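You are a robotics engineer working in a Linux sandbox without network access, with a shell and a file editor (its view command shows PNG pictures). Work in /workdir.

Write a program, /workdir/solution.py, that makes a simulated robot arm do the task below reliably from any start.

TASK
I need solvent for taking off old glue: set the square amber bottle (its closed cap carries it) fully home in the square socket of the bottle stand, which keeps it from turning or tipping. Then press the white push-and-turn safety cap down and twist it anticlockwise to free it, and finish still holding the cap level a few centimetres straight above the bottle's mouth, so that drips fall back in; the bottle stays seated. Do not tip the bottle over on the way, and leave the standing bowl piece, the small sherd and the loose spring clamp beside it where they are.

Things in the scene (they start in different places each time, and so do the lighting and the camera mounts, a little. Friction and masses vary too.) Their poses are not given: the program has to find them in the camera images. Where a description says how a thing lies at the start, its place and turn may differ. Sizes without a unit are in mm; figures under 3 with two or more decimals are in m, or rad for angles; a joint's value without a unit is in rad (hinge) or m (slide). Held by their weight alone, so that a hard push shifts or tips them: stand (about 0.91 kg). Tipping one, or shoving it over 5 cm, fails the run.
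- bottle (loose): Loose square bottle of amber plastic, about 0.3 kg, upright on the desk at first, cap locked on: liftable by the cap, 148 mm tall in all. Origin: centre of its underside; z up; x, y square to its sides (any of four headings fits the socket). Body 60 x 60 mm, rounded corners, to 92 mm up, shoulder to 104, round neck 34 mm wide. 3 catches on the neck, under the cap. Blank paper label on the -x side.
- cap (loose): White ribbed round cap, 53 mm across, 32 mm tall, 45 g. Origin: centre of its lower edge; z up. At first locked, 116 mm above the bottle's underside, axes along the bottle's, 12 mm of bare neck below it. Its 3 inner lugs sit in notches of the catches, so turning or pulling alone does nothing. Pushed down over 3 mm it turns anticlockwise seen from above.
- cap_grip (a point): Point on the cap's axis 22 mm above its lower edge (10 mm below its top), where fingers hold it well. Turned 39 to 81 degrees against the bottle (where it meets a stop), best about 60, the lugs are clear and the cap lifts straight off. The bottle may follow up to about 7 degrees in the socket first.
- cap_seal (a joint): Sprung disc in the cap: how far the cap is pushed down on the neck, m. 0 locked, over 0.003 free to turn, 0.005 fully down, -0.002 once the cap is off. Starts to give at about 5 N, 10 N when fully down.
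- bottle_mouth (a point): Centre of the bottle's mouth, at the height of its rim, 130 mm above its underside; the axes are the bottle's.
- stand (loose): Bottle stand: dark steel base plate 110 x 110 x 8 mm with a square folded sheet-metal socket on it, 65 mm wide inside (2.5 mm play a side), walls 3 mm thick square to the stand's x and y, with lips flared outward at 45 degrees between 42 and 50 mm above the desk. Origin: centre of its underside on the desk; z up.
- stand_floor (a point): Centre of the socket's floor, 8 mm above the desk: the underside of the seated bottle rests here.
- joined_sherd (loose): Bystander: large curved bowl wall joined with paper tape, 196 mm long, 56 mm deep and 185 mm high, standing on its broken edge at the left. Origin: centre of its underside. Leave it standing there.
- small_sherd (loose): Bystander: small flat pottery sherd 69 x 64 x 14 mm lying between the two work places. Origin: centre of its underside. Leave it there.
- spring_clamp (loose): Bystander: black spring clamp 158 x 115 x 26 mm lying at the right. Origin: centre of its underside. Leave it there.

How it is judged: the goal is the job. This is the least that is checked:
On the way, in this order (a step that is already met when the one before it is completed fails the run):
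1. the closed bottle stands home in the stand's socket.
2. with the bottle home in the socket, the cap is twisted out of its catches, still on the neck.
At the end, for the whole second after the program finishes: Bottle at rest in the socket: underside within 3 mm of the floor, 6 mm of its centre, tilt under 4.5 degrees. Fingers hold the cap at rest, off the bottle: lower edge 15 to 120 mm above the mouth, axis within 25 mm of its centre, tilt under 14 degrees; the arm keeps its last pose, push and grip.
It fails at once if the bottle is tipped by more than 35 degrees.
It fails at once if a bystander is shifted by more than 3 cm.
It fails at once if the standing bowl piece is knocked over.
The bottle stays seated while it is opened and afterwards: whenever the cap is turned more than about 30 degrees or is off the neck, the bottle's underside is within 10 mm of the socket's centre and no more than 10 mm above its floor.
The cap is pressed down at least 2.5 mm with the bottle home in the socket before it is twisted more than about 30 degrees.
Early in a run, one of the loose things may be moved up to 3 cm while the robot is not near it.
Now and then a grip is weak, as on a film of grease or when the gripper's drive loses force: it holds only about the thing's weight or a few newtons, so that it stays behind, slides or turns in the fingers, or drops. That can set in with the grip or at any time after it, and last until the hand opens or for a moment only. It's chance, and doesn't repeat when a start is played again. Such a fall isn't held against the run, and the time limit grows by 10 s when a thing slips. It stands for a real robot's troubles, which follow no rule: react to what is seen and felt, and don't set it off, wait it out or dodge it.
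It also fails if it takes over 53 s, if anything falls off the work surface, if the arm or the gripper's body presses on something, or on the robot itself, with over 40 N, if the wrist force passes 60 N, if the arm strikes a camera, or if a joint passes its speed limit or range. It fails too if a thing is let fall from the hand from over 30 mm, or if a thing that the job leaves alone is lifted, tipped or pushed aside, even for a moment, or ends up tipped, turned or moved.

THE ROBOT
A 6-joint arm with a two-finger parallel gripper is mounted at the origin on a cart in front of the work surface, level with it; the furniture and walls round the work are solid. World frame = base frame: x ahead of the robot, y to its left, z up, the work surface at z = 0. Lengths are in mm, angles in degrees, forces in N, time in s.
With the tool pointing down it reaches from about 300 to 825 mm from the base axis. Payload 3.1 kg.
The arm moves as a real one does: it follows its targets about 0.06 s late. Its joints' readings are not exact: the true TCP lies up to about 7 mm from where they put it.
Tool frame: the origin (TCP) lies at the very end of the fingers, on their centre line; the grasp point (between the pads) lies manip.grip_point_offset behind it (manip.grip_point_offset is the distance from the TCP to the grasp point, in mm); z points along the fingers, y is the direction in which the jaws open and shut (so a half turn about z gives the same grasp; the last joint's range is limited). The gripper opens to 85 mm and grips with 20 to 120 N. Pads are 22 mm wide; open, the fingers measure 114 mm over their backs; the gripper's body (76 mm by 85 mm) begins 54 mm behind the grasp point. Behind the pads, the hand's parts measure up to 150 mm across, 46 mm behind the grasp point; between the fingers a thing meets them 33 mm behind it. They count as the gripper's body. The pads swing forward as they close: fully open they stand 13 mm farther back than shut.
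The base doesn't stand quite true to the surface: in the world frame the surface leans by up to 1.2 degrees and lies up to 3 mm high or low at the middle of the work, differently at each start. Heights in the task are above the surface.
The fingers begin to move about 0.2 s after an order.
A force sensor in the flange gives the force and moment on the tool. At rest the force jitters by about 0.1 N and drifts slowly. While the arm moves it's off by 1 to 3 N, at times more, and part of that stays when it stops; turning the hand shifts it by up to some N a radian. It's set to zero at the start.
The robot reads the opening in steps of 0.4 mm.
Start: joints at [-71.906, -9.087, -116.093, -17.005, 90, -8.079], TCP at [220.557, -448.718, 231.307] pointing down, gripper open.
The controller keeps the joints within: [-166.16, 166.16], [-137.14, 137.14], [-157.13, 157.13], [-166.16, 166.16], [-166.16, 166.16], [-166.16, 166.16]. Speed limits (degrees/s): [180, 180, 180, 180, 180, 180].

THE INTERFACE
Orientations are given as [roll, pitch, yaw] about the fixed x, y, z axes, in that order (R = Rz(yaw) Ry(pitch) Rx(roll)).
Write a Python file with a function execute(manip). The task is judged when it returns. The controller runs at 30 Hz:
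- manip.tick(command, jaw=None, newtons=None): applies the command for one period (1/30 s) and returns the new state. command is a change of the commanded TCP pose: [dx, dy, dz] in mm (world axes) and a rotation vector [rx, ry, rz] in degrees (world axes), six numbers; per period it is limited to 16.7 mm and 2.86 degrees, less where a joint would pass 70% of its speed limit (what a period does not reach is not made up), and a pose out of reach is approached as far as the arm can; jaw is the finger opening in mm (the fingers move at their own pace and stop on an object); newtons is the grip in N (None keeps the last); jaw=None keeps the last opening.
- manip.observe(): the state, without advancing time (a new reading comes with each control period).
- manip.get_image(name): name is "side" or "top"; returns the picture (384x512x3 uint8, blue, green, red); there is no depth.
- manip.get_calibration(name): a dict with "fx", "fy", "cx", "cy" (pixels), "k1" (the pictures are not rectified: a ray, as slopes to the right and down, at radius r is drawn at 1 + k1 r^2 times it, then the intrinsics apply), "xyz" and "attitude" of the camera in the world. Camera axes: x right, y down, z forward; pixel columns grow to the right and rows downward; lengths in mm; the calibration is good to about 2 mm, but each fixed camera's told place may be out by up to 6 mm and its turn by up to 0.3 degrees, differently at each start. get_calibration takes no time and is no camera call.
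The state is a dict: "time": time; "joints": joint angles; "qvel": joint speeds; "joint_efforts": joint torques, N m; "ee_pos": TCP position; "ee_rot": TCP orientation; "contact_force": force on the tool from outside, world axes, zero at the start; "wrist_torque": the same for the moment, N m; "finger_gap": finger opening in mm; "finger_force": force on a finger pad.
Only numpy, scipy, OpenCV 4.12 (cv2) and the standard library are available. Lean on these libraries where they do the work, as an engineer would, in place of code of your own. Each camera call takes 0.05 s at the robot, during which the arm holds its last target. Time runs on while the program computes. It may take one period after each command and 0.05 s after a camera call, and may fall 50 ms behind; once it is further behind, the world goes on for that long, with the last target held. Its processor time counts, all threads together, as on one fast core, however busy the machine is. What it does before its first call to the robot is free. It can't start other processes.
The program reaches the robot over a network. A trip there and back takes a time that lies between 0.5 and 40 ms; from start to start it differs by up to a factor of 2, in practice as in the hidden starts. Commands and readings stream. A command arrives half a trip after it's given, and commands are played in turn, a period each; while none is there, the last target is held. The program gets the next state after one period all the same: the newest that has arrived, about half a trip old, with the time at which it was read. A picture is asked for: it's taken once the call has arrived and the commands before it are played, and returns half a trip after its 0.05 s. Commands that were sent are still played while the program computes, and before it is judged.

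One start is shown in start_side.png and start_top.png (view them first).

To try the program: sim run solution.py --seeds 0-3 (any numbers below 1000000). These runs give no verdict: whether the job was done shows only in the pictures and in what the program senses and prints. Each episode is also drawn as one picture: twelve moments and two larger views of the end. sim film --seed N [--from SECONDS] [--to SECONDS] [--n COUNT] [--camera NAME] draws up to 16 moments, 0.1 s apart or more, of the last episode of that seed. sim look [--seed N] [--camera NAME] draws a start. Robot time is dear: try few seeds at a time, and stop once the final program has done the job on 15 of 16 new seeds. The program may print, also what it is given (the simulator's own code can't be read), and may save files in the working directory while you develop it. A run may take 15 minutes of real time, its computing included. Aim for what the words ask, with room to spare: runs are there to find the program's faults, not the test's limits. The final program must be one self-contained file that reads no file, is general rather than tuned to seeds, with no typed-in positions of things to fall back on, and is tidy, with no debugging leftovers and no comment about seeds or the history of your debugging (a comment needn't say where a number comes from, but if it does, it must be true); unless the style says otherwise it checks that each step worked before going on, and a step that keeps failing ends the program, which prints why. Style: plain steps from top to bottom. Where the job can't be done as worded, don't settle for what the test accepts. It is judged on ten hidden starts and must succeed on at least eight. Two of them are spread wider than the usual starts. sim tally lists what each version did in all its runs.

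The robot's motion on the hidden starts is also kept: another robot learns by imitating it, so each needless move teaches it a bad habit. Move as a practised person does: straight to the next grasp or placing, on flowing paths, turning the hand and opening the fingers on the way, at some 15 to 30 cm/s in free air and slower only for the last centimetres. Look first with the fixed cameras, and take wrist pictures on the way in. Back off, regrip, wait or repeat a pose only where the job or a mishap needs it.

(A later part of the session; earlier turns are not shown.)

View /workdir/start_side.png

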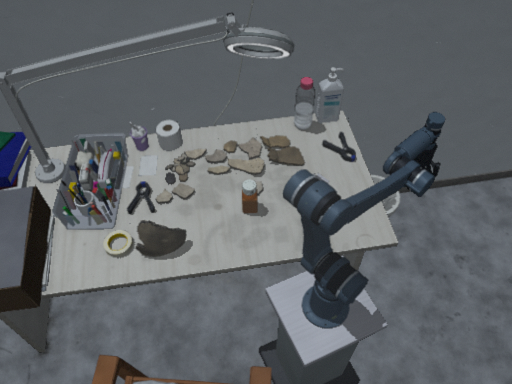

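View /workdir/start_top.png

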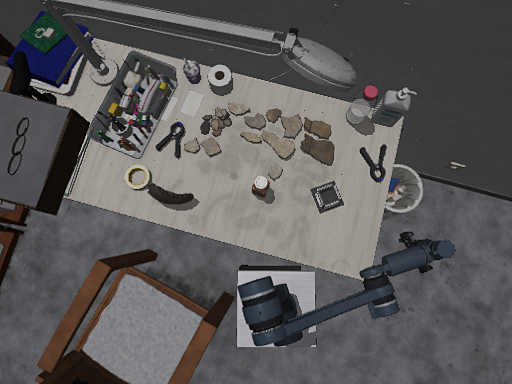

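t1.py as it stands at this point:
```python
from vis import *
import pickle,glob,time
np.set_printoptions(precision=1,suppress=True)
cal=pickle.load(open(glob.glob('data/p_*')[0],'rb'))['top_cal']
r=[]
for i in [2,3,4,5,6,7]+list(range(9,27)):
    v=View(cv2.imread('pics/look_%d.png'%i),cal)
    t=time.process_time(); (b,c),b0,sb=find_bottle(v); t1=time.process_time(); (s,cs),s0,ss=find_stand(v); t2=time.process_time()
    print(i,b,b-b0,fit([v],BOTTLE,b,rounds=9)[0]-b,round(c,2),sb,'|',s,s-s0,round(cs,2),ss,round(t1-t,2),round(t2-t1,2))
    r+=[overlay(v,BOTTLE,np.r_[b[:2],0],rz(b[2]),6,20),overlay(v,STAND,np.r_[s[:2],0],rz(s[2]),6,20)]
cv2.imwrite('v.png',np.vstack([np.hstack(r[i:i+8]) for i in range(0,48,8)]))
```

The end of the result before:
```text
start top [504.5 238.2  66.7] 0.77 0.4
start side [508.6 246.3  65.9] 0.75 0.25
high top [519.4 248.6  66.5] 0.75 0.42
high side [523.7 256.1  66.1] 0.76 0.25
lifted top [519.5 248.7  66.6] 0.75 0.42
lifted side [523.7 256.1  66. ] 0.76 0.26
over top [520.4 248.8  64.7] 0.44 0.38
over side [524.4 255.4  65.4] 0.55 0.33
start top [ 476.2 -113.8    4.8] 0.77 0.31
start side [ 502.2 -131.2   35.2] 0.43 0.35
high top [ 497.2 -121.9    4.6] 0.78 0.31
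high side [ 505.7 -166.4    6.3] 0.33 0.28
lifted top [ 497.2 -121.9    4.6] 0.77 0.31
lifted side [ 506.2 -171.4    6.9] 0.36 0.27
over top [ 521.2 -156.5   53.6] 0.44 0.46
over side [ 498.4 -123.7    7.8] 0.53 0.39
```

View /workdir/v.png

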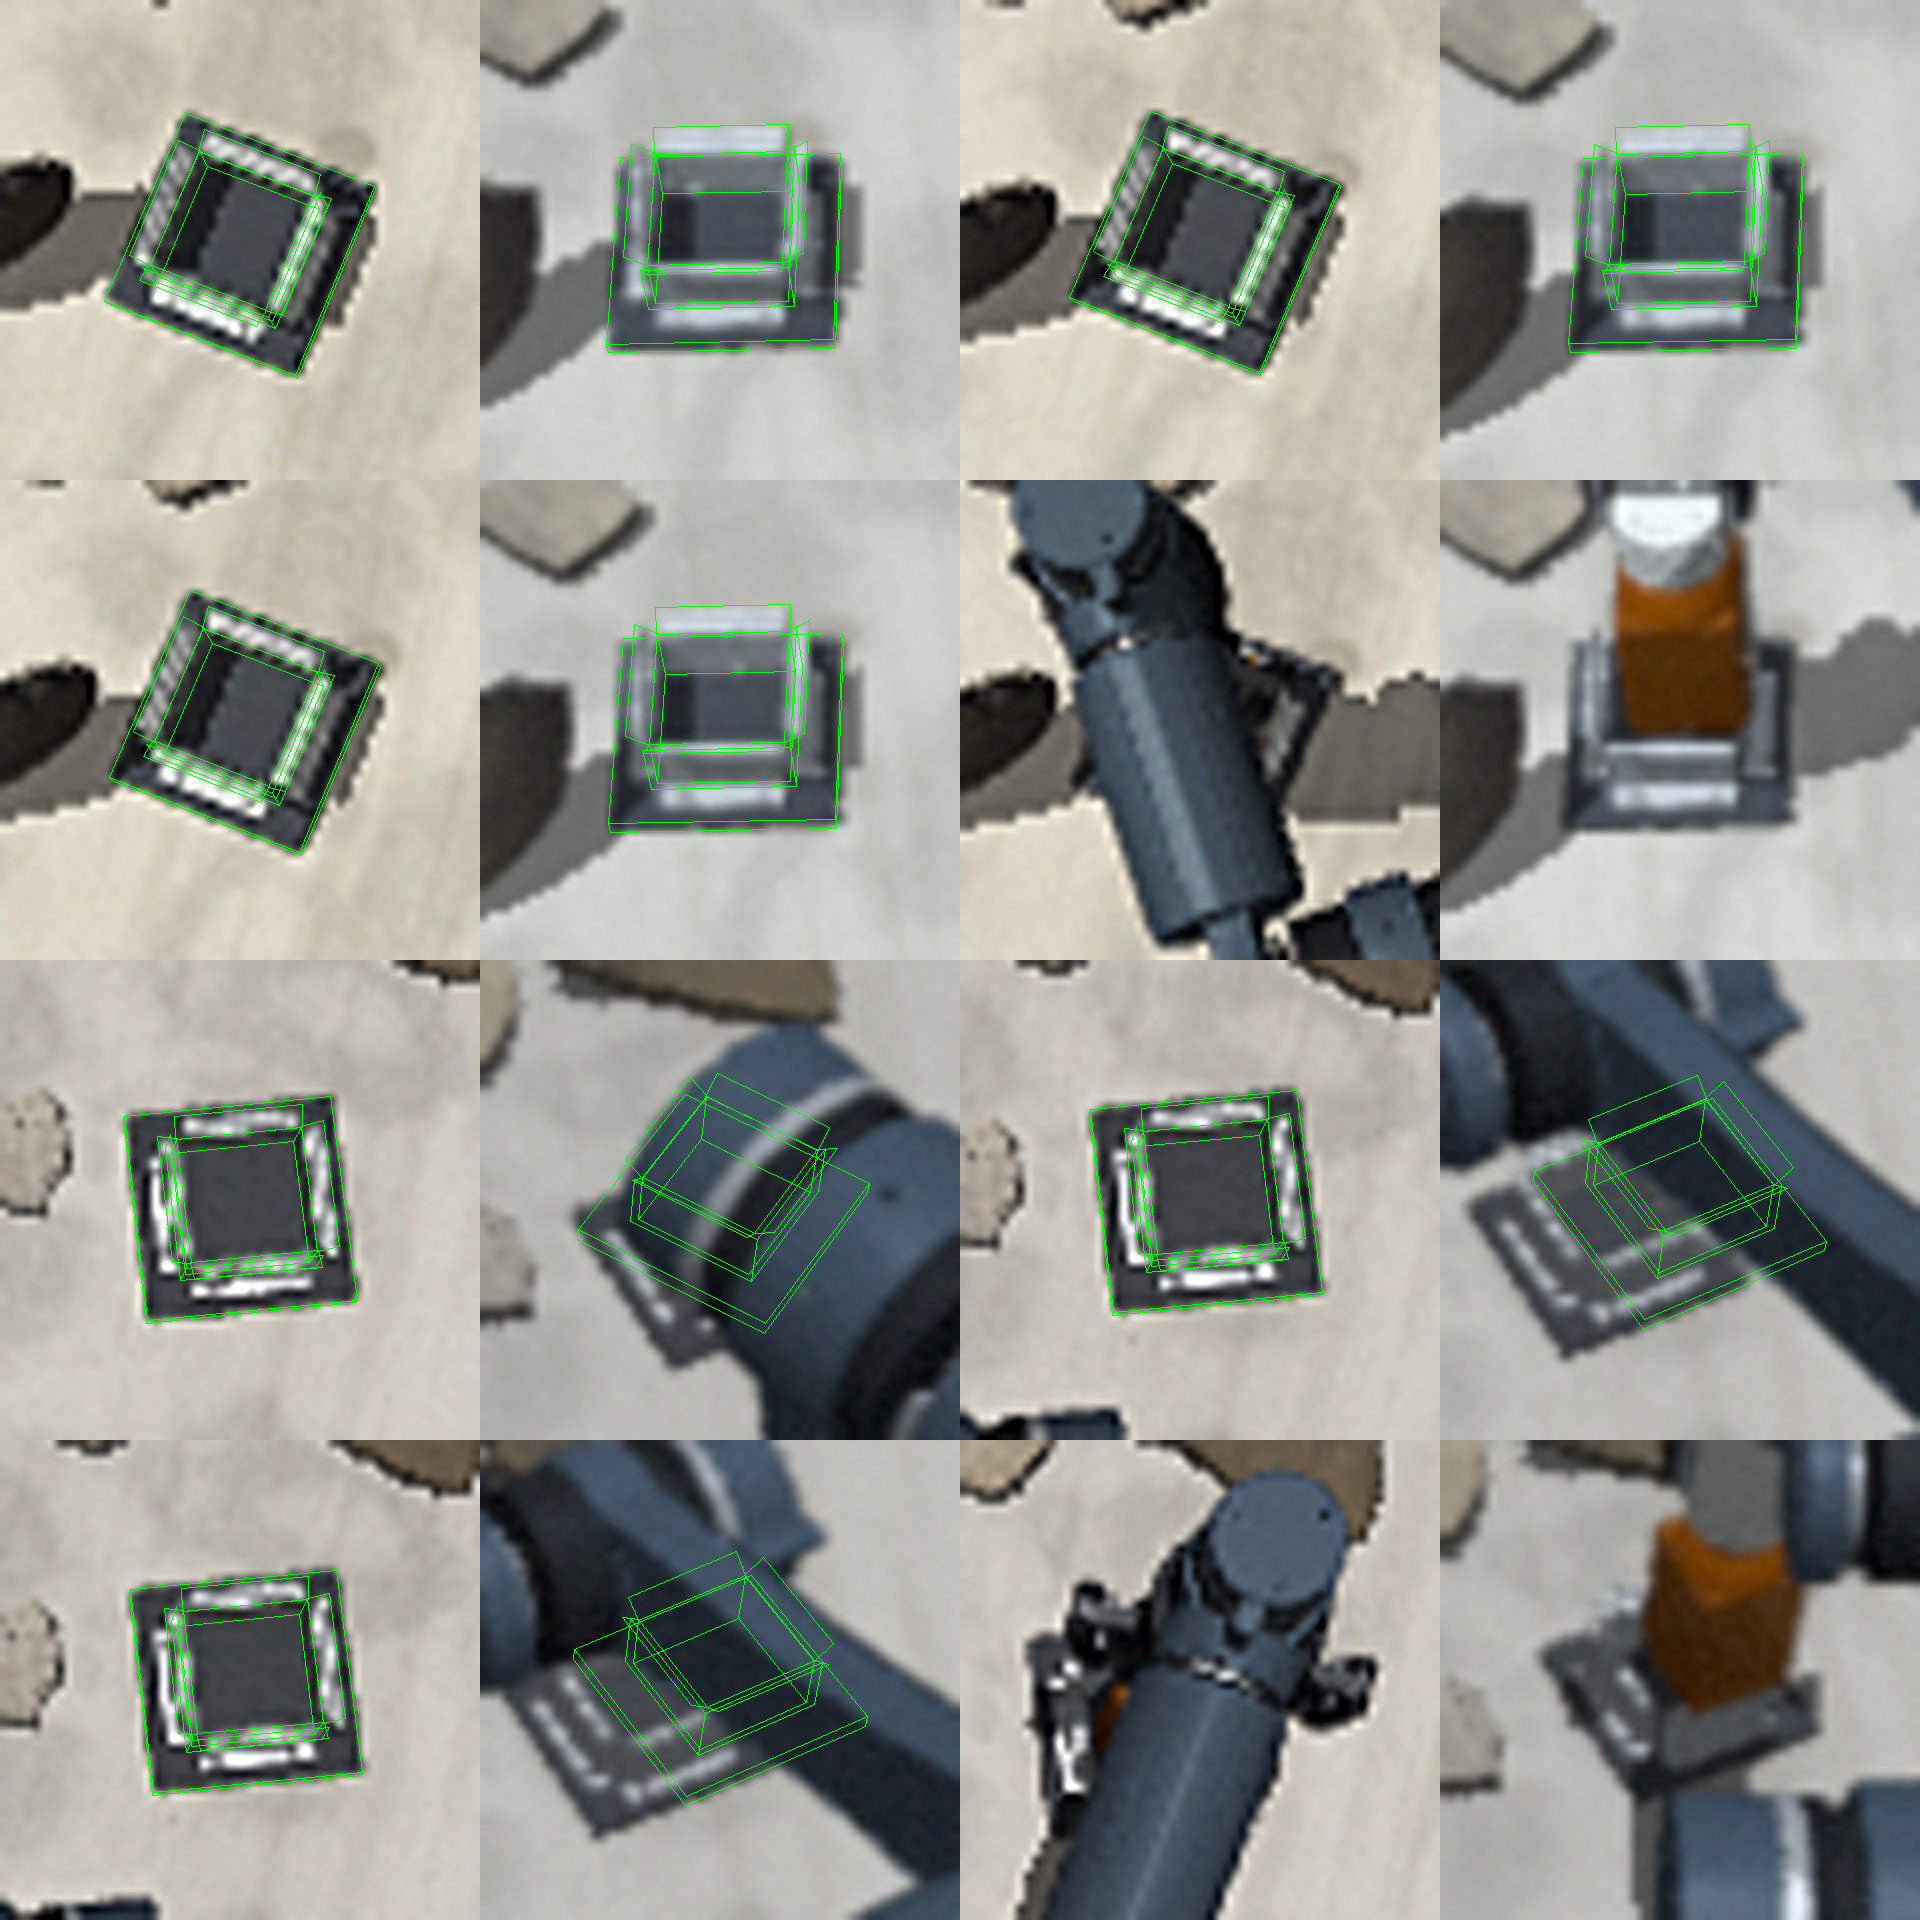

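```bash
cd /workdir; cat > solution.py <<'E'
"""Seat the amber bottle in its stand, twist its safety cap free and hold the cap above the mouth.

Things are located by fitting simple solid models to the top camera's picture. The same camera
sees the round top of the wrist, which ties what it sees to the arm's own coordinates. Seating,
pressing and twisting go by feel. Units: mm, degrees, N, s.
"""
from collections import deque

import cv2
import numpy as np
from scipy.spatial.distance import cdist
from scipy.spatial.transform import Rotation

DT = 1 / 30
START_POSE = (220.557, -448.718, 231.307, -63.827)  # the arm's first target: x, y, z, yaw
WRIST_HEIGHT, WRIST_RADIUS = 297.0, 26.0            # flat top of the wrist, on the tool's axis
SENSOR_LEVER = 0.17                                 # m, from the force sensor to the cap

TRAVEL_Z = 200.0     # TCP height at which the open fingers pass over everything
AIM_Z = 175.0        # TCP height of the last look before the fingers go round the cap
GRIP_Z = 117.0       # TCP height for gripping the cap of the bottle on the desk
FLOOR = 8.0          # socket floor above the desk
CARRY = 76.0         # lift that takes the bottle over the socket's lips
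CAP_RISE = 60.0      # from fully pressed to about 4 cm above the mouth
OPEN, GRIP = 85.0, 60.0
PRESS = 20.0         # rise in wrist force from carrying the bottle to pressing the cap fully down
TWIST = 66.0         # 60 degrees for the cap, the rest for the bottle's play in the socket
TRIES = 3


class Failed(Exception):
    """A step cannot be completed."""


# ---------------------------------------------------------------- models of the things

def rz(degrees):
    c, s = np.cos(np.radians(degrees)), np.sin(np.radians(degrees))
    return np.array([[c, -s, 0], [s, c, 0], [0, 0, 1]])


def ring(radius, z):
    return np.array([rz(a) @ [radius, 0, z] for a in range(0, 360, 20)])


def square(half, z, rounding=0.0):
    corner = np.array([rz(a) @ [rounding, 0, z] for a in (0, 45, 90)]) + [half - rounding, half - rounding, 0]
    return np.vstack([corner @ rz(a).T for a in range(0, 360, 90)])


def solid(colour, *outlines):
    """One convex patch: (points, outward normal or None, colour relative to the desk's)."""
    return [(np.vstack(outlines), None, np.ones(3) * colour)]


def four_sides(colour, low, high, normal):
    """A face on each of the four sides, between two edges given as (distance, half width, z)."""
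    (x0, w0, z0), (x1, w1, z1) = low, high
    face = np.array([[x0, -w0, z0], [x0, w0, z0], [x1, w1, z1], [x1, -w1, z1]])
    return [(face @ rz(a).T, rz(a) @ normal, np.ones(3) * colour) for a in range(0, 360, 90)]


AMBER, DARK_AMBER, LABEL = (0.12, 0.36, 0.68), (0.12, 0.2, 0.35), (0.2, 0.25, 0.35)
BOTTLE = (solid(DARK_AMBER, square(30, 0, 6), square(30, 92, 6))
          + four_sides(DARK_AMBER, (30, 28, 0), (30, 28, 92), (1, 0, 0))
          + four_sides(LABEL, (30, 22, 16), (30, 22, 74), (1, 0, 0))
          + solid(AMBER, square(30, 92, 6), ring(17, 104))
          + four_sides(AMBER, (30, 28, 92), (14, 12, 104), (0.6, 0, 0.8))
          + solid(0.55, ring(26.5, 116), ring(26.5, 148))
          + solid(1.1, ring(26.5, 148)))
STAND = (solid(0.25, square(55, 0), square(55, 8))
         + solid(0.3, square(55, 8))
         + four_sides(0.75, (35.5, 30, 10), (46, 30, 10), (0, 0, 1))
         + solid(0.3, square(32.5, 8))
         + four_sides(0.35, (32.5, 32.5, 8), (32.5, 32.5, 42), (-1, 0, 0))
         + four_sides(0.35, (35.5, 35.5, 8), (35.5, 35.5, 42), (1, 0, 0))
         + four_sides(0.75, (33, 33, 42), (42, 33, 51), (0, 0, 1)))


# ---------------------------------------------------------------- seeing

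def grid(xs, ys, z):
    return np.stack(np.broadcast_arrays(xs[None, :], ys[:, None], z), -1).astype(float)


def in_reach(points):
    radius = np.hypot(points[..., 0], points[..., 1])
    return (radius > 270) & (radius < 850) & (points[..., 0] > 150)


def vivid(colours):
    """Give hue more weight than brightness, which shadows change."""
    return colours @ (2.5 * np.eye(3) - 0.5).astype(np.float32)


class View:
    """One picture from the top camera, with its colours taken relative to the desk's."""

    def __init__(self, manip):
        image = manip.get_image("top").astype(np.float32)
        cal = manip.get_calibration("top")
        self.k1 = cal["k1"]
        self.focal, self.centre = np.array([cal["fx"], cal["fy"]]), np.array([cal["cx"], cal["cy"]])
        self.eye = np.asarray(cal["xyz"], float)
        self.rot = Rotation.from_euler("xyz", cal["attitude"], degrees=True).as_matrix()
        self.image = image
        desk = self.sample(grid(np.arange(300, 600, 25), np.arange(-350, 350, 25), 0))
        self.image = image / np.percentile(desk, 70, axis=(0, 1)).astype(np.float32)

    def project(self, points):
        p = (points - self.eye) @ self.rot
        slope = p[..., :2] / p[..., 2:]
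        return slope * (1 + self.k1 * (slope ** 2).sum(-1, keepdims=True)) * self.focal + self.centre

    def at_height(self, pixels, z):
        """The points at height z that are drawn at these pixels."""
        drawn = (np.reshape(pixels, (-1, 1, 2)) - self.centre) / self.focal
        slope = cv2.undistortPoints(drawn, np.eye(3), np.array([self.k1, 0, 0, 0]))[:, 0]
        rays = np.c_[slope, np.ones(len(slope))] @ self.rot.T
        return self.eye + rays * (z - self.eye[2]) / rays[:, 2:]

    def sample(self, points):
        return cv2.remap(self.image, self.project(points).astype(np.float32), None, cv2.INTER_LINEAR)


class Sketch:
    """A model drawn into a small window of a view, for comparison with the picture.

    A pose is (x, y, yaw) on the desk. The backdrop is split in sectors, so it may hold shadows.
    """
    FINE, SECTORS, MARGIN = 4, 12, 3

    def __init__(self, view, model, pose):
        self.view, self.pose = view, pose
        eye = (view.eye - [pose[0], pose[1], 0]) @ rz(pose[2])
        faces = [(p, colour) for p, normal, colour in model if normal is None or (eye - p[0]) @ normal > 0]
        self.points = np.vstack([p for p, _ in faces])
        self.splits = np.cumsum([len(p) for p, _ in faces])[:-1]
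        self.palette = vivid(np.vstack([np.full((self.SECTORS, 3), 0.95)] + [colour for _, colour in faces]))
        pixels = self.pixels(pose)
        self.corner = np.floor(pixels.min(0)).astype(int) - self.MARGIN
        self.width, self.height = np.ceil(pixels.max(0)).astype(int) + self.MARGIN + 1 - self.corner
        v, u = np.mgrid[:self.height * self.FINE, :self.width * self.FINE] // self.FINE
        turn = np.arctan2(v - self.height / 2, u - self.width / 2) / (2 * np.pi) % 1
        self.backdrop = (turn * self.SECTORS).astype(np.uint8)
        self.cells = (v * self.width + u).ravel() * len(self.palette)

    def pixels(self, pose):
        return self.view.project(self.points @ rz(pose[2]).T + [pose[0], pose[1], 0])

    def window(self, pad=0):
        rows = np.arange(-pad, self.height + pad) + self.corner[1]
        columns = np.arange(-pad, self.width + pad) + self.corner[0]
        return vivid(self.view.image.take(rows, 0, mode="clip").take(columns, 1, mode="clip"))

    def cover(self, pose):
        """The share of each pixel that each face covers."""
        fine = (self.pixels(pose) - self.corner + 0.5) * self.FINE - 0.5
        labels = self.backdrop.copy()
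        for k, face in enumerate(np.split(np.round(fine * 16).astype(np.int32), self.splits)):
            cv2.fillConvexPoly(labels, cv2.convexHull(face), self.SECTORS + k, cv2.LINE_8, 4)
        counts = np.bincount(self.cells + labels.ravel(), minlength=self.width * self.height * len(self.palette))
        return counts.reshape(-1, len(self.palette)) / self.FINE ** 2

    def slide(self, pad):
        """The best match within pad pixels: (correlation, pose)."""
        template = (self.cover(self.pose) @ self.palette).reshape(self.height, self.width, 3).astype(np.float32)
        _, score, _, at = cv2.minMaxLoc(cv2.matchTemplate(self.window(pad), template, cv2.TM_CCOEFF_NORMED))
        middle = self.view.project(np.r_[self.pose[:2], 40]) + at - pad
        return score, np.r_[self.view.at_height(middle, 40)[0, :2], self.pose[2]]

    def refine(self):
        """Robust Gauss-Newton steps on the pose; each face takes the colour that suits it best."""
        inside = (self.cover(self.pose)[:, self.SECTORS:].sum(1) > 0.5).reshape(self.height, self.width)
        near = cv2.distanceTransform(np.uint8(~inside), cv2.DIST_L2, 3).ravel() <= self.MARGIN
        seen = self.window().reshape(-1, 3)[near]

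        def misfit(pose, weight):
            cover = self.cover(pose)[near]
            weighted = (cover * weight).T
            colours = np.linalg.solve(weighted @ cover + 0.3 * np.eye(len(self.palette)),
                                      weighted @ seen + 0.3 * self.palette)
            return cover @ colours - seen

        pose, weight, steps = self.pose, np.ones((len(seen), 1)), np.diag([1.5, 1.5, 3.0])
        for _ in range(4):
            error = misfit(pose, weight)
            weight = 1 / (1 + (error ** 2).mean(1, keepdims=True) / 0.2 ** 2)
            root = np.sqrt(weight)
            slopes = [((misfit(pose + d, weight) - misfit(pose - d, weight)) * root).ravel() / 2 for d in steps]
            move = np.linalg.lstsq(np.transpose(slopes), -(error * root).ravel(), rcond=None)[0]
            pose = pose + np.clip(1.5 * move, -2, 2) @ steps
        return pose


def best_match(view, model, places, yaws, pad, least):
    """The model's pose near one of the places, or None if nothing there looks enough like it."""
    matches = [Sketch(view, model, np.r_[place[:2], yaw]).slide(pad) for place in places for yaw in yaws]
    score, pose = max(matches, key=lambda match: match[0], default=(0, None))
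    if score < least:
        return None
    for _ in range(2):
        pose = Sketch(view, model, pose).refine()
    return pose


def find_again(view, model, pose):
    """A thing may have been moved a little; where it is hidden, the earlier pose stands."""
    found = best_match(view, model, [pose], pose[2] + np.arange(-18, 19, 9), 11, 0.6)
    return pose if found is None else found


def find_bottle(view):
    blue, green, red = cv2.split(cv2.GaussianBlur(view.image, (0, 0), 1.0))
    amber = (red - green > 0.2 * red + 0.02) & (green > blue - 0.03) & (red - blue > 0.3 * red)
    _, _, stats, centres = cv2.connectedComponentsWithStats(cv2.dilate(np.uint8(amber), np.ones((3, 3))))
    places = view.at_height(centres, 90)[1:]
    areas = stats[1:, cv2.CC_STAT_AREA] * in_reach(places)
    largest = [places[k] for k in np.argsort(-areas)[:3] if areas[k] > 15]
    return best_match(view, BOTTLE, largest, range(0, 90, 9), 10, 0.5)


def find_stand(view):
    """Match a dark square with a bright rim in it against a plan of the desk, then fit the model."""
    plan = grid(np.arange(100, 900, 6), np.arange(-660, 660, 6), 15)
    shade = np.log(view.sample(plan).mean(2) + 0.1)
    patch = grid(np.arange(-84, 85, 6), np.arange(-84, 85, 6), 0)
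    plan, yaws, scores = plan[14:-14, 14:-14], np.arange(0, 90, 15), []
    for yaw in yaws:
        out = abs(patch @ rz(yaw)).max(-1)
        template = np.select([out < 28, out < 42, out < 56], [0, 0.55, 0], 1).astype(np.float32)
        scores.append(cv2.matchTemplate(shade, cv2.GaussianBlur(template, (0, 0), 0.7), cv2.TM_CCOEFF_NORMED))
    scores, places = np.max(scores, 0) * in_reach(plan), []
    for _ in range(2):
        column, row = cv2.minMaxLoc(scores)[3]
        places.append(plan[row, column])
        cv2.circle(scores, (column, row), 10, 0, -1)
    return best_match(view, STAND, places, range(0, 90, 10), 5, 0.6)


def find_tall_things(view, bottle, stand):
    """Where the bowl piece may reach up to the hand: large dark patches, taken at finger height."""
    plan = grid(np.arange(200, 800, 5), np.arange(-600, 600, 5), 0)
    dark = view.sample(plan).mean(2) < 0.4
    for pose, radius in ((bottle, 60), (stand, 85)):
        dark &= np.linalg.norm(plan[..., :2] - pose[:2], axis=-1) > radius
    dark = cv2.morphologyEx(np.uint8(dark), cv2.MORPH_OPEN, np.ones((3, 3))) > 0
    dark &= plan[..., 1] > (bottle[1] + stand[1]) / 2  # the bowl piece stands at the left
    if not dark.any():
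        return np.empty((0, 2))
    return view.at_height(view.project(plan[dark][::3]), 130)[:, :2]


def find_wrist(view, expected):
    """How far from the expected point the evenly coloured top of the wrist is seen, or None."""
    span = np.arange(-56, 56.1, 0.5)
    patch = view.sample(grid(expected[0] + span, expected[1] + span, expected[2]))
    colour = np.median(patch[96:129, 96:129], axis=(0, 1))
    alike = np.exp(-((patch - colour) ** 2).sum(2) / (0.22 * np.linalg.norm(colour)) ** 2).astype(np.float32)
    radius = np.hypot(*np.meshgrid(span[48:-48], span[48:-48]))
    disc = np.float32(radius < WRIST_RADIUS - 1)
    _, score, _, at = cv2.minMaxLoc(cv2.matchTemplate(alike, disc, cv2.TM_CCOEFF_NORMED))
    return (np.array(at) - 48) * 0.5 if score > 0.6 else None


# ---------------------------------------------------------------- moving and feeling

def braking(gap, top, rate):
    """Velocity along gap from which a steady deceleration stops at its end."""
    distance = np.linalg.norm(gap)
    speed = min(top, np.sqrt(2 * rate * distance + (rate * DT) ** 2) - rate * DT, distance / DT)
    return gap * speed / max(distance, 1e-9)


class Arm:
    """Drives the downward-pointing hand smoothly. A pose is (x, y, z, yaw)."""

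    def __init__(self, manip):
        self.manip = manip
        self.pose, self.velocity = np.array(START_POSE), np.zeros(4)
        self.states = deque([manip.observe()], maxlen=30)
        self.offset = np.zeros(2)  # where the camera sees the hand, less where the arm reckons it

    def step(self, velocity):
        change = velocity - self.velocity
        change[:3] *= min(1, 900 * DT / max(np.linalg.norm(change[:3]), 1e-9))
        change[3] = np.clip(change[3], -300 * DT, 300 * DT)
        self.velocity += change
        dx, dy, dz, turn = move = self.velocity * DT
        self.pose += move
        self.states.append(self.manip.tick([dx, dy, dz, 0, 0, turn]))

    def go(self, goal, within=0.3, speed=280, stop=None):
        """Head for the goal until within the given distance; False if stop() cuts the move short."""
        while np.linalg.norm(gap := goal - self.pose) > within:
            if stop and stop():
                return False
            velocity = np.r_[braking(gap[:2], speed, 600), braking(gap[2:3], speed, 550), braking(gap[3:], 60, 200)]
            velocity[:3] *= min(1, speed / max(np.linalg.norm(velocity[:3]), 1e-9))
            self.step(velocity)
        return True

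    def hold(self, seconds):
        for _ in range(round(seconds / DT)):
            self.step(np.zeros(4))

    def set_fingers(self, opening):
        self.manip.fingers = opening

    def above(self, thing, z, yaw):
        """The pose that puts the hand over a thing the camera has seen."""
        return np.r_[thing[:2] - self.offset, z, yaw]

    def shifted(self, dz):
        return self.pose + [0, 0, dz, 0]

    def aim(self):
        """Look at the wrist to bring the camera's and the arm's coordinates together."""
        before, view, after = self.states[-1], View(self.manip), self.manip.observe()
        axis = Rotation.from_euler("xyz", after["ee_rot"], degrees=True).apply([0, 0, 1])
        offset = find_wrist(view, (before["ee_pos"] + after["ee_pos"]) / 2 - WRIST_HEIGHT * axis)
        if offset is not None:
            self.offset = offset

    def mean(self, key, count):
        return np.mean([state[key] for state in list(self.states)[-count:]], axis=0)

    def push(self, count=2):
        """Upward force on the hand."""
        return self.mean("contact_force", count)[2]

    def give(self, gain):
        """Level velocity that yields to a sideways load. The moments drift less than the forces."""
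        mx, my, _ = self.mean("wrist_torque", 2)
        load = np.array([-my, mx]) / SENSOR_LEVER
        size = np.linalg.norm(load)
        return load / max(size, 1e-9) * np.clip(gain * (size - 0.5), 0, 20)

    def empty(self):
        """True unless the fingers stand at the cap's width."""
        return not 47 < self.states[-1]["finger_gap"] < 56
E
python3 - <<'E'
import re
s=open('/workdir/solution.py').read()
s=s.replace('''    def set_fingers(self, opening):
        self.manip.fingers = opening

''','')
s=s.replace("self.manip.tick([dx, dy, dz, 0, 0, turn])","self.manip.tick([dx, dy, dz, 0, 0, turn], self.jaw, GRIP)")
s=s.replace("        self.states = deque(","        self.jaw = OPEN\n        self.states = deque(")
s+='''
    def close(self):
        """Shut the fingers and wait for them to stop; True if they hold the cap."""
        self.jaw = 0.0
        for _ in range(40):
            self.step(np.zeros(4))
            gaps = [state["finger_gap"] for state in list(self.states)[-3:]]
            if gaps[-1] < 70 and np.ptp(gaps) < 0.5:
                break
        return not self.empty()

    def release(self):
        self.jaw = OPEN
        for _ in range(40):
            self.step(np.zeros(4))
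            if self.states[-1]["finger_gap"] > OPEN - 8:
                break


# ---------------------------------------------------------------- the steps of the job

def nearest_turn(angle):
    """The smallest turn that is the same to a square."""
    return (angle + 45) % 90 - 45


def choose_yaws(now, bottle, stand, tall):
    """Hand headings for picking and placing: little turning, fingers clear of the bowl piece."""
    def crowding(place, yaws):
        if abs(np.degrees(np.arctan2(place[1], place[0])) - np.array(yaws)).max() > 140:
            return np.inf  # too near the end of the last joint's range
        hand = [place[:2] + rz(yaw)[:2, 1] * out for yaw in yaws for out in (-55, 55)]
        return max(0, 60 - cdist(hand, tall).min(initial=np.inf))

    turn = nearest_turn(stand[2] - bottle[2])
    picks = {yaw: crowding(bottle, [yaw]) for yaw in now + np.arange(-90, 91, 5)}
    options = [(yaw, yaw + turn + quarter) for yaw in picks for quarter in (-90, 0, 90)]

    def cost(option):
        pick, place = option
        squeeze = picks[pick] + crowding(stand, place + np.linspace(0, TWIST, 4))
        return 0.6 * abs(pick - now) + abs(place - pick) + 6 * squeeze

    return min(options, key=cost)


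def step_aside(arm):
    """After a mishap: let go, and take the arm out of the camera's way, to the right."""
    arm.release()
    up = np.r_[arm.pose[:2], max(TRAVEL_Z + 20, arm.pose[2]), arm.pose[3]]
    arm.go(up, within=20)
    arm.go(np.r_[(rz(-28) @ up[:3]), up[3]])
    arm.hold(0.1)


def grip_cap(arm, goal):
    """Lower the open fingers round the cap and shut them; False if they miss it or land on it."""
    free = arm.push(6)
    if not arm.go(goal, within=8, speed=120, stop=lambda: arm.push() - free > 8):
        return False
    arm.jaw = 0.0  # the fingers start late enough for the hand to arrive first
    arm.go(goal, speed=120)
    return arm.close()


def press_down(arm, hanging, lowest):
    """Lower the held bottle, yielding sideways, until it stands and its cap is pressed fully down.

    hanging is the upward force with the bottle in the air. False if the fingers slide instead.
    """
    touched = None
    while (load := arm.push() - hanging) < PRESS - 1:
        touched = (touched or arm.pose[2]) if load > 5 else None
        if arm.empty() or arm.pose[2] < lowest or (touched and touched - arm.pose[2] > 16):
            return False
        arm.step(np.r_[arm.give(4), -np.interp(load, [3, 6, PRESS], [55, 20, 10]), 0])
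    return True


def seat_bottle(arm):
    """Carry the bottle by its cap into the socket, and end pressing the cap down.

    Returns the hand's pose for gripping the seated bottle, and the upward force it hung with.
    """
    stand = None
    for attempt in range(TRIES + 1):
        if attempt:
            step_aside(arm)

        # Look for the bottle, the stand and the bowl piece.
        view = View(arm.manip)
        bottle = find_bottle(view)
        stand = find_stand(view) if stand is None else find_again(view, STAND, stand)
        if bottle is None or stand is None:
            trouble = "no upright bottle is in sight" if bottle is None else "the stand is not in sight"
            print("Retrying:", trouble)
            continue
        if attempt == 0 or tall is None:
            tall = find_tall_things(view, bottle, stand)
        in_socket = np.linalg.norm(bottle[:2] - stand[:2]) < 12
        if in_socket:
            bottle = np.r_[bottle[:2], stand[2]]
        pick_yaw, place_yaw = choose_yaws(arm.pose[3], bottle, stand, tall)

        # Reach for the cap, looking again on the way in, and grip it.
        arm.go(arm.above(bottle, TRAVEL_Z, pick_yaw), within=130)
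        if attempt == 0:
            bottle = find_again(View(arm.manip), BOTTLE, bottle)
        arm.go(arm.above(bottle, TRAVEL_Z, pick_yaw), within=35)
        arm.go(arm.above(bottle, AIM_Z, pick_yaw), within=3)
        arm.aim()
        unloaded = arm.push(8)
        pick = arm.above(bottle, GRIP_Z + FLOOR * in_socket, pick_yaw)
        if not grip_cap(arm, pick):
            trouble = "the fingers missed the cap"
            print("Retrying:", trouble)
            continue
        if in_socket:
            return pick, unloaded - BOTTLE_WEIGHT

        # Lift it clear, and carry it over the socket, squared up to it.
        def over_socket(lift):
            yaw = place_yaw + nearest_turn(stand[2] - bottle[2] + pick_yaw - place_yaw)
            return arm.above(stand, GRIP_Z + lift, yaw)

        stand = find_again(View(arm.manip), STAND, stand)
        carried = (arm.go(arm.shifted(CARRY + 6), within=CARRY - 34, stop=arm.empty)
                   and arm.go(over_socket(CARRY + 6), within=180, stop=arm.empty))
        if carried and np.linalg.norm(pick[:2] - arm.pose[:2]) > 40:
            stand = find_again(View(arm.manip), STAND, stand)
        if not (carried and arm.go(over_socket(CARRY + 6), within=25, stop=arm.empty)
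                and arm.go(over_socket(CARRY), within=3, stop=arm.empty)):
            trouble = "the bottle slipped out of the fingers"
            print("Retrying:", trouble)
            continue
        hanging = arm.push(15)
        arm.aim()

        # Lower it by feel. A bottle caught on the lips stops over 30 mm too high.
        arm.go(over_socket(CARRY - 8), within=3, speed=60, stop=arm.empty)
        pressed = press_down(arm, hanging, GRIP_Z + FLOOR - 28)
        above_home = arm.pose[2] + SINK - GRIP_Z - FLOOR
        print(f"DBG bottle {bottle.round(1)} stand {stand.round(1)} off {arm.offset} yaws {pick_yaw:.0f} {place_yaw:.0f} w {unloaded - hanging:.1f} home {above_home:.1f} drift {(arm.pose - over_socket(0))[:2].round(1)} t {arm.states[-1]['time']:.1f}")
        if pressed and above_home < 19:
            return arm.shifted(SINK), hanging
        if arm.empty() or above_home < 19:
            trouble = "the bottle slipped in the fingers"
            print("Retrying:", trouble)
            continue

        # Put it back where it stood, to take a fresh grip.
        trouble = "the bottle does not go into the socket"
        print("Retrying:", trouble)
        back = pick + [0, 0, CARRY + 20, 0]
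        if (arm.go(np.r_[arm.pose[:2], back[2], arm.pose[3]], within=10, stop=arm.empty)
                and arm.go(back, within=10, stop=arm.empty)):
            arm.go(pick - [0, 0, 6, 0], speed=50, stop=lambda: arm.empty() or arm.push() - hanging > 8)
    raise Failed(trouble)


def twist_cap(arm, hanging, angle):
    """Turn the pressed cap anticlockwise. Returns the angle turned and what ended the turn."""
    start, level = arm.pose[3], arm.pose[2]
    while (left := start + angle - arm.pose[3]) > 0.2:
        load = arm.push(3) - hanging
        if arm.empty() or load < 10 or level - arm.pose[2] > 4:
            return angle - left, "slip"
        if arm.mean("wrist_torque", 2)[2] < -0.3:
            return angle - left, "stop"
        rise = np.clip(1.5 * (load - np.clip(load, PRESS - 2, PRESS + 5)), -8, 8)
        arm.step(np.r_[arm.give(2), rise, braking(np.array([left]), 55, 200)])
    return angle, "done"


def lift_cap(arm, hanging):
    """Ease the cap off the neck and raise it. False if the bottle's weight comes along."""
    low = arm.pose[2]
    while arm.pose[2] < low + SINK + 8:
        arm.step(np.r_[arm.give(2), 25, 0])
    print(f"DBG lift {arm.push(4) - hanging:.1f}")
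    arm.go(np.r_[arm.pose[:2], low + CAP_RISE, arm.pose[3]], speed=120)
    arm.hold(0.3)
    print(f"DBG end {arm.push(4) - hanging:.1f}")
    return True


def execute(manip):
    arm = Arm(manip)
    try:
        seat, hanging = seat_bottle(arm)
        print(twist_cap(arm, hanging, TWIST), (arm.pose - seat).round(1))
        lift_cap(arm, hanging)
        print("Done")
    except Failed as reason:
        arm.hold(0.4)
        print("Stopped:", reason)
'''
s=s.replace("TRIES = 3\n","SINK = 7.0           # how far that press lowers the hand's target\nBOTTLE_WEIGHT = 3.4\nTRIES = 3\n")
s=s.replace("    stand = None\n    for attempt","    stand = tall = None\n    for attempt").replace("if attempt == 0 or tall is None:","if tall is None:")
open('/workdir/solution.py','w').write(s)
E
cat > rec.py <<'E'

import pickle as _pk
_exec=execute
class _Rec:
    def __init__(s,m): s.m=m; s.L=[]; s.P=[]; s.c=np.array(START_POSE)
    def observe(s): return s.m.observe()
    def get_calibration(s,n): return s.m.get_calibration(n)
    def get_image(s,n):
        b=s.m.observe(); im=s.m.get_image(n); s.P.append((b,n,im,s.m.get_calibration(n),s.m.observe())); return im
    def tick(s,d,jaw=None,n=None):
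        s.c=s.c+np.array(d)[[0,1,2,5]]
        jaw=FAULT(s,jaw)
        st=s.m.tick(d,jaw,n); s.L.append(('%d'%jaw,s.c[:3].copy(),np.array([180,0,s.c[3]]),st)); return st
def FAULT(s,jaw): return jaw
def execute(m):
    r=_Rec(m)
    try: _exec(r)
    finally:
        r.get_image('side'); r.get_image('top')
        name='r_%d_%d'%tuple(r.P[0][3]['xyz'][:2]*10); print(name)
        _pk.dump((r.L,r.P),open('/workdir/data/%s.pkl'%name,'wb'))
E
cat > t5.py <<'E'
import sys,pickle,glob,time
import solution as S, numpy as np, cv2
from scipy.spatial.transform import Rotation as Rot
np.set_printoptions(precision=1,suppress=True,linewidth=200)
class M:
    def __init__(s,im,c): s.im,s.c=im,c
    def get_image(s,n): return s.im
    def get_calibration(s,n): return s.c
if __name__=='__main__':
  for f in sorted(glob.glob('data/ex_*')):
    L,P=pickle.load(open(f,'rb'))
    for tag,n,im,c,s in P:
        if n!='top': continue
        t=time.process_time(); v=S.View(M(im,c)); R=Rot.from_euler('xyz',s['ee_rot'],degrees=True).as_matrix()
        print(tag,S.find_wrist(v,s['ee_pos']-R[:,2]*297),round(time.process_time()-t,3))
  cal=pickle.load(open(glob.glob('data/p_*')[0],'rb'))['top_cal']; r=[]
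  for i in [2,3,4,5,6,7]+list(range(9,27)):
    im=cv2.imread('pics/look_%d.png'%i); T=[time.process_time()]
    v=S.View(M(im,cal)); b=S.find_bottle(v);T.append(time.process_time()); s=S.find_stand(v);T.append(time.process_time()); tall=S.find_tall_things(v,b,s); y=S.choose_yaws(-63.8,b,s,tall);T.append(time.process_time())
    b2=S.find_again(v,S.BOTTLE,b+[20,-20,5]);T.append(time.process_time()); s2=S.find_again(v,S.STAND,s+[20,20,-5]);T.append(time.process_time())
    print(i,b,s,b2-b,s2-s,np.array(y),np.diff(T)*1000)
    g=S.grid(np.arange(250,700,2.),np.arange(-400,550,2.),130); pl=np.clip(v.sample(g)*200,0,255).astype(np.uint8)
    q=lambda p:tuple(((p[:2]-[250,-400])/2).astype(int).tolist())
    for p in tall: cv2.circle(pl,q(p),1,(0,0,255),-1)
    for p,yy in ((b,[y[0]]),(s,[y[1],y[1]+33,y[1]+66])):
        for a in yy: cv2.line(pl,q(p[:2]+S.rz(a)[:2,1]*75),q(p[:2]-S.rz(a)[:2,1]*75),(0,255,0),2)
    r.append(np.ascontiguousarray(pl.transpose(1,0,2)[::-1,::-1]))
  cv2.imwrite('v.png',np.vstack([np.hstack(r[i:i+4]) for i in range(0,24,4)]))
E
OMP_NUM_THREADS=1 OPENBLAS_NUM_THREADS=1 python3 t5.py
```

View /workdir/v.png

```text
start [1.  1.5] 0.022
high [1. 0.] 0.018
hover [ 1.5 -0.5] 0.014
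down [1.5 0. ] 0.013
closed [1.5 0. ] 0.014
lifted [1. 0.] 0.016
over [ 6. -2.] 0.018
pressed [ 6. -2.] 0.013
twisted [ 5.5 -1.5] 0.013
eased [ 6. -2.] 0.013
end [ 6. -2.] 0.014
start [-1. -5.] 0.016
high [ 0.  -6.5] 0.016
hover [ 0.  -6.5] 0.016
down [ 0. -7.] 0.015
closed [ 0. -7.] 0.015
lifted [-0.5 -6.5] 0.015
over [-1. -6.] 0.014
pressed [-1.  -6.5] 0.015
2 [476.3 107.1  60.8] [ 460.7 -115.     4.6] [-0.   0.1 -1.1] [0. 0. 0.] [-63.8 -30. ] [ 94.1 146.   15.5  43.6  67.8]
3 [ 397.1 -210.2   85.8] [470.4 115.1  68.5] [-0.1  0.   0.5] [-0.  0. -0.] [-63.8 -81.1] [119.8 177.9  21.3  65.4  83.8]
4 [532.8  88.7  -1.3] [ 398.4 -282.2   78.9] [-0.1  0.5  0.8] [-0.  0. -0.] [-63.8 -73.6] [ 95.5 186.3  21.1  56.4  90.7]
5 [ 467.6 -202.4   15.2] [464.8 168.4  80.7] [-0.  -0.   0.1] [ 0. -0. -0.] [-63.8 -88.3] [100.6 198.3  20.7  67.1  89. ]
6 [489.3 237.7  52.6] [ 377.1 -173.4   74.5] [ 0.1  0.1 -0.1] [0.  0.1 0. ] [-63.8 -41.9] [104.5 195.4  24.   69.6  95.7]
7 [ 452.  -297.9    0.3] [467.  317.   20.3] [-0.2 -0.   1.7] [0. 0. 0.] [-48.8 -28.9] [110.6 191.5  20.6  70.7 104.8]
9 [407.3 108.5  12.5] [ 457.2 -103.2   10.8] [-0.1 -0.   0.1] [ 0.1 -0.  -0. ] [-63.8 -65.5] [112.5 192.1  24.   69.6  84.7]
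10 [ 508.8 -299.7   50.8] [421.9  74.6  70.2] [-0.2 -0.1 -0.2] [0.1 0.  0.1] [-63.8 -44.4] [110.9 189.2  22.2  62.3  95.7]
11 [ 328.8 -197.3    6.6] [500.7 212.9  61.1] [-0.3 -0.2 -0.2] [-0.1  0.1 -0. ] [-63.8 -99.4] [147.8 241.4  16.7  64.  104. ]
12 [378.2 299.8   0.4] [ 493.1 -292.3   69.9] [0.  0.1 0.2] [-0.1 -0.  -0.1] [11.2 -9.3] [105.6 161.6  19.5  48.7  88.8]
13 [525.8 257.3  26.8] [ 445.1 -273.9   76.5] [0.1 0.1 0.3] [-0.  0. -0.] [ -63.8 -104.2] [111.  203.   20.6  63.9  93.1]
14 [537.   75.5  52.8] [ 372.6 -124.    20.2] [ 0.2  0.1 -0.5] [-0. -0.  0.] [-63.8 -96.4] [108.5 199.5  21.6  71.9  97. ]
15 [ 514.1 -314.7   30.4] [379.  146.1  60. ] [ 0.1  0.2 -0.3] [-0.  0.  0.] [-63.8 -34.2] [105.4 148.2  12.7  51.4  83.5]
16 [382.  214.8  39.9] [ 528.2 -344.5   79.4] [-0.1 -0.1  0.6] [ 0. -0.  0.] [-63.8 -24.3] [ 96.  180.9  15.5  43.8  60.3]
17 [ 408.7 -105.8   56.2] [441.2 170.4  82.3] [-0.   0.  -0.1] [ 0. -0. -0.] [-63.8 -37.8] [100.9 203.7  23.   69.3  85. ]
18 [469.4 156.6  51.8] [ 466.7 -118.1   62.2] [ 0.1  0.1 -0.1] [-0.1  0.3 -0.2] [-63.8 -53.4] [104.5 196.6  21.1  68.8 100.9]
19 [484.4 232.   43.8] [ 472.5 -183.2   64.7] [ 0.7  0.2 -1.6] [-0.   0.2 -0.1] [-63.8 -42.9] [107.7 205.4  14.2  58.3  87.3]
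20 [551.7 211.1  80.7] [ 462.3 -172.2    1.1] [ 0.  -0.   0.5] [-0.  0.  0.] [-63.8 -53.4] [ 89.2 157.6  14.5  50.6  66.8]
21 [381.6 -69.1  -0.3] [521.2 192.   65. ] [ 0.1  0.  -0.9] [ 0.1 -0.2  0.1] [-63.8 -88.5] [ 83.8 161.3  15.4  54.3  71.1]
22 [449.2 156.5  25.2] [ 355.7 -137.     7.1] [-0.  -0.  -0.1] [-0. -0. -0.] [-63.8 -81.9] [ 98.9 164.6  15.5  60.9  71.7]
23 [538.4 -67.1  29.6] [525.9 287.5  65. ] [ 0.1 -0.   0.1] [0. 0. 0.] [-83.8 -48.4] [ 87.4 163.1  14.4  58.7  80.1]
24 [479.3 104.3  60.6] [ 429.3 -155.1   -0.6] [ 0.   0.  -0.5] [-0.  0. -0.] [-63.8 -35. ] [146.2 161.2  19.1  65.8  88.6]
25 [ 382.6 -294.3   30.2] [476.9 192.3  79.9] [ 0.5 -0.1  0.7] [-0.3  0.1  0. ] [ -63.8 -104.1] [103.3 156.2  15.7  59.9 102.4]
26 [ 414.3 -199.    72.6] [483.8 139.2   8.6] [-0.1 -0.1  0.9] [ 0. -0.  0.] [-63.8 -37.8] [123.2 186.   22.5  64.2  85.3]
```

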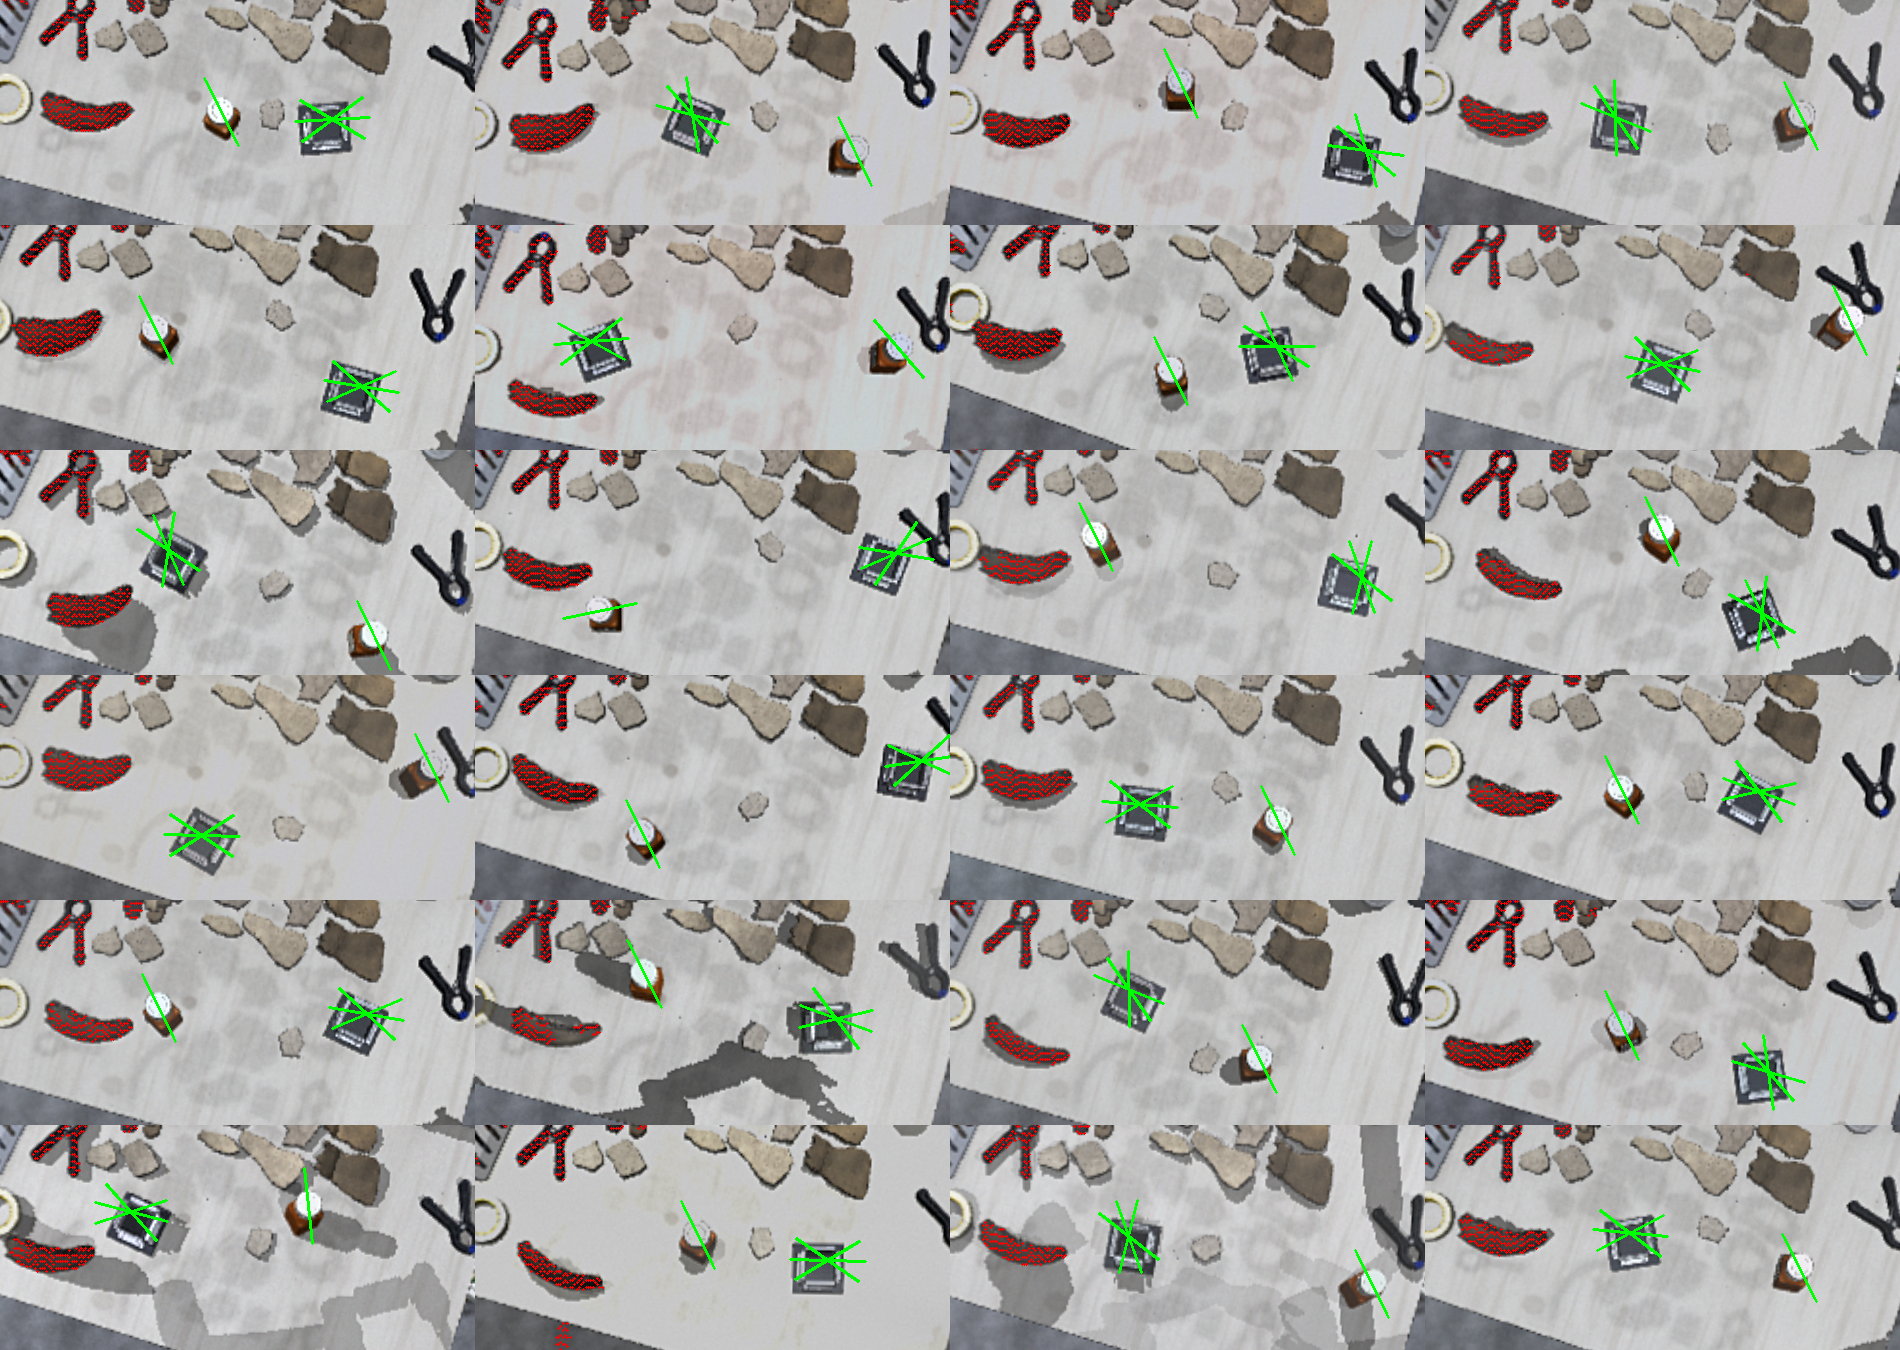

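```bash
cd /workdir; sed -i 's/mean(2) < 0.4$/mean(2) < 0.45/' solution.py; cat solution.py rec.py > dev.py; sim run dev.py --seeds 0-3
```

```text
seed 0: ran (10.76 s, 0.18 s of it while the program computed)
  peaks (forces smoothed over 0.04 s; joint_speed as a share of its limit): {'wrist_N': 22.28, 'joint_speed': 0.33}
  printed:
    DBG bottle [ 487.1 -249.8   20.1] stand [506.   86.7  61.7] off [ 2.5 -5. ] yaws -64 -21 w 3.5 home 1.3 drift [-4.2 -3.2] t 6.5
    (66.0, 'done') [-2.8  0.5 -6.9 65.8]
    DBG lift 8.8
    DBG end 2.9
    Done
    r_1887_688
seed 1: ran (13.67 s, 0.27 s of it while the program computed)
  peaks (forces smoothed over 0.04 s; joint_speed as a share of its limit): {'wrist_N': 22.4, 'joint_speed': 0.3}
  printed:
    DBG bottle [508.4 298.8  29.1] stand [ 469.8 -320.    25.6] off [-8.5  7.5] yaws -44 -47 w 4.1 home -1.4 drift [-1.7  2.1] t 9.4
    (66.0, 'done') [-0.4  3.4 -6.3 65.8]
    DBG lift 9.6
    DBG end 3.6
    Done
    r_2141_775
seed 2: ran (11.2 s, 0.19 s of it while the program computed)
  peaks (forces smoothed over 0.04 s; joint_speed as a share of its limit): {'wrist_N': 22.39, 'joint_speed': 0.52}
  printed:
    DBG bottle [ 399.6 -251.5   49.4] stand [520.  248.9  66.3] off [ 5.  -3.5] yaws -129 -112 w 4.2 home 3.8 drift [-1.7 -1.4] t 7.0
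    (66.0, 'done') [-4.2 -1.3 -6.1 65.8]
    DBG lift 10.3
    DBG end 4.6
    Done
    r_1685_459
seed 3: ran (11.52 s, 0.13 s of it while the program computed)
  peaks (forces smoothed over 0.04 s; joint_speed as a share of its limit): {'wrist_N': 22.61, 'joint_speed': 0.49}
  printed:
    DBG bottle [486.9 110.2  60.4] stand [ 497.3 -122.1    4.7] off [-1. -5.] yaws -64 -29 w 3.3 home -4.1 drift [-2.1  0.9] t 7.2
    (66.0, 'done') [-2.2  1.3 -6.7 65.8]
    DBG lift 8.7
    DBG end 3.0
    Done
    r_1577_586
seed 0 drawn, picture: /workdir/pics/film_8_0.png
seed 1 drawn, picture: /workdir/pics/film_8_1.png
seed 2 drawn, picture: /workdir/pics/film_8_2.png
seed 3 drawn, picture: /workdir/pics/film_8_3.png
4 run
```

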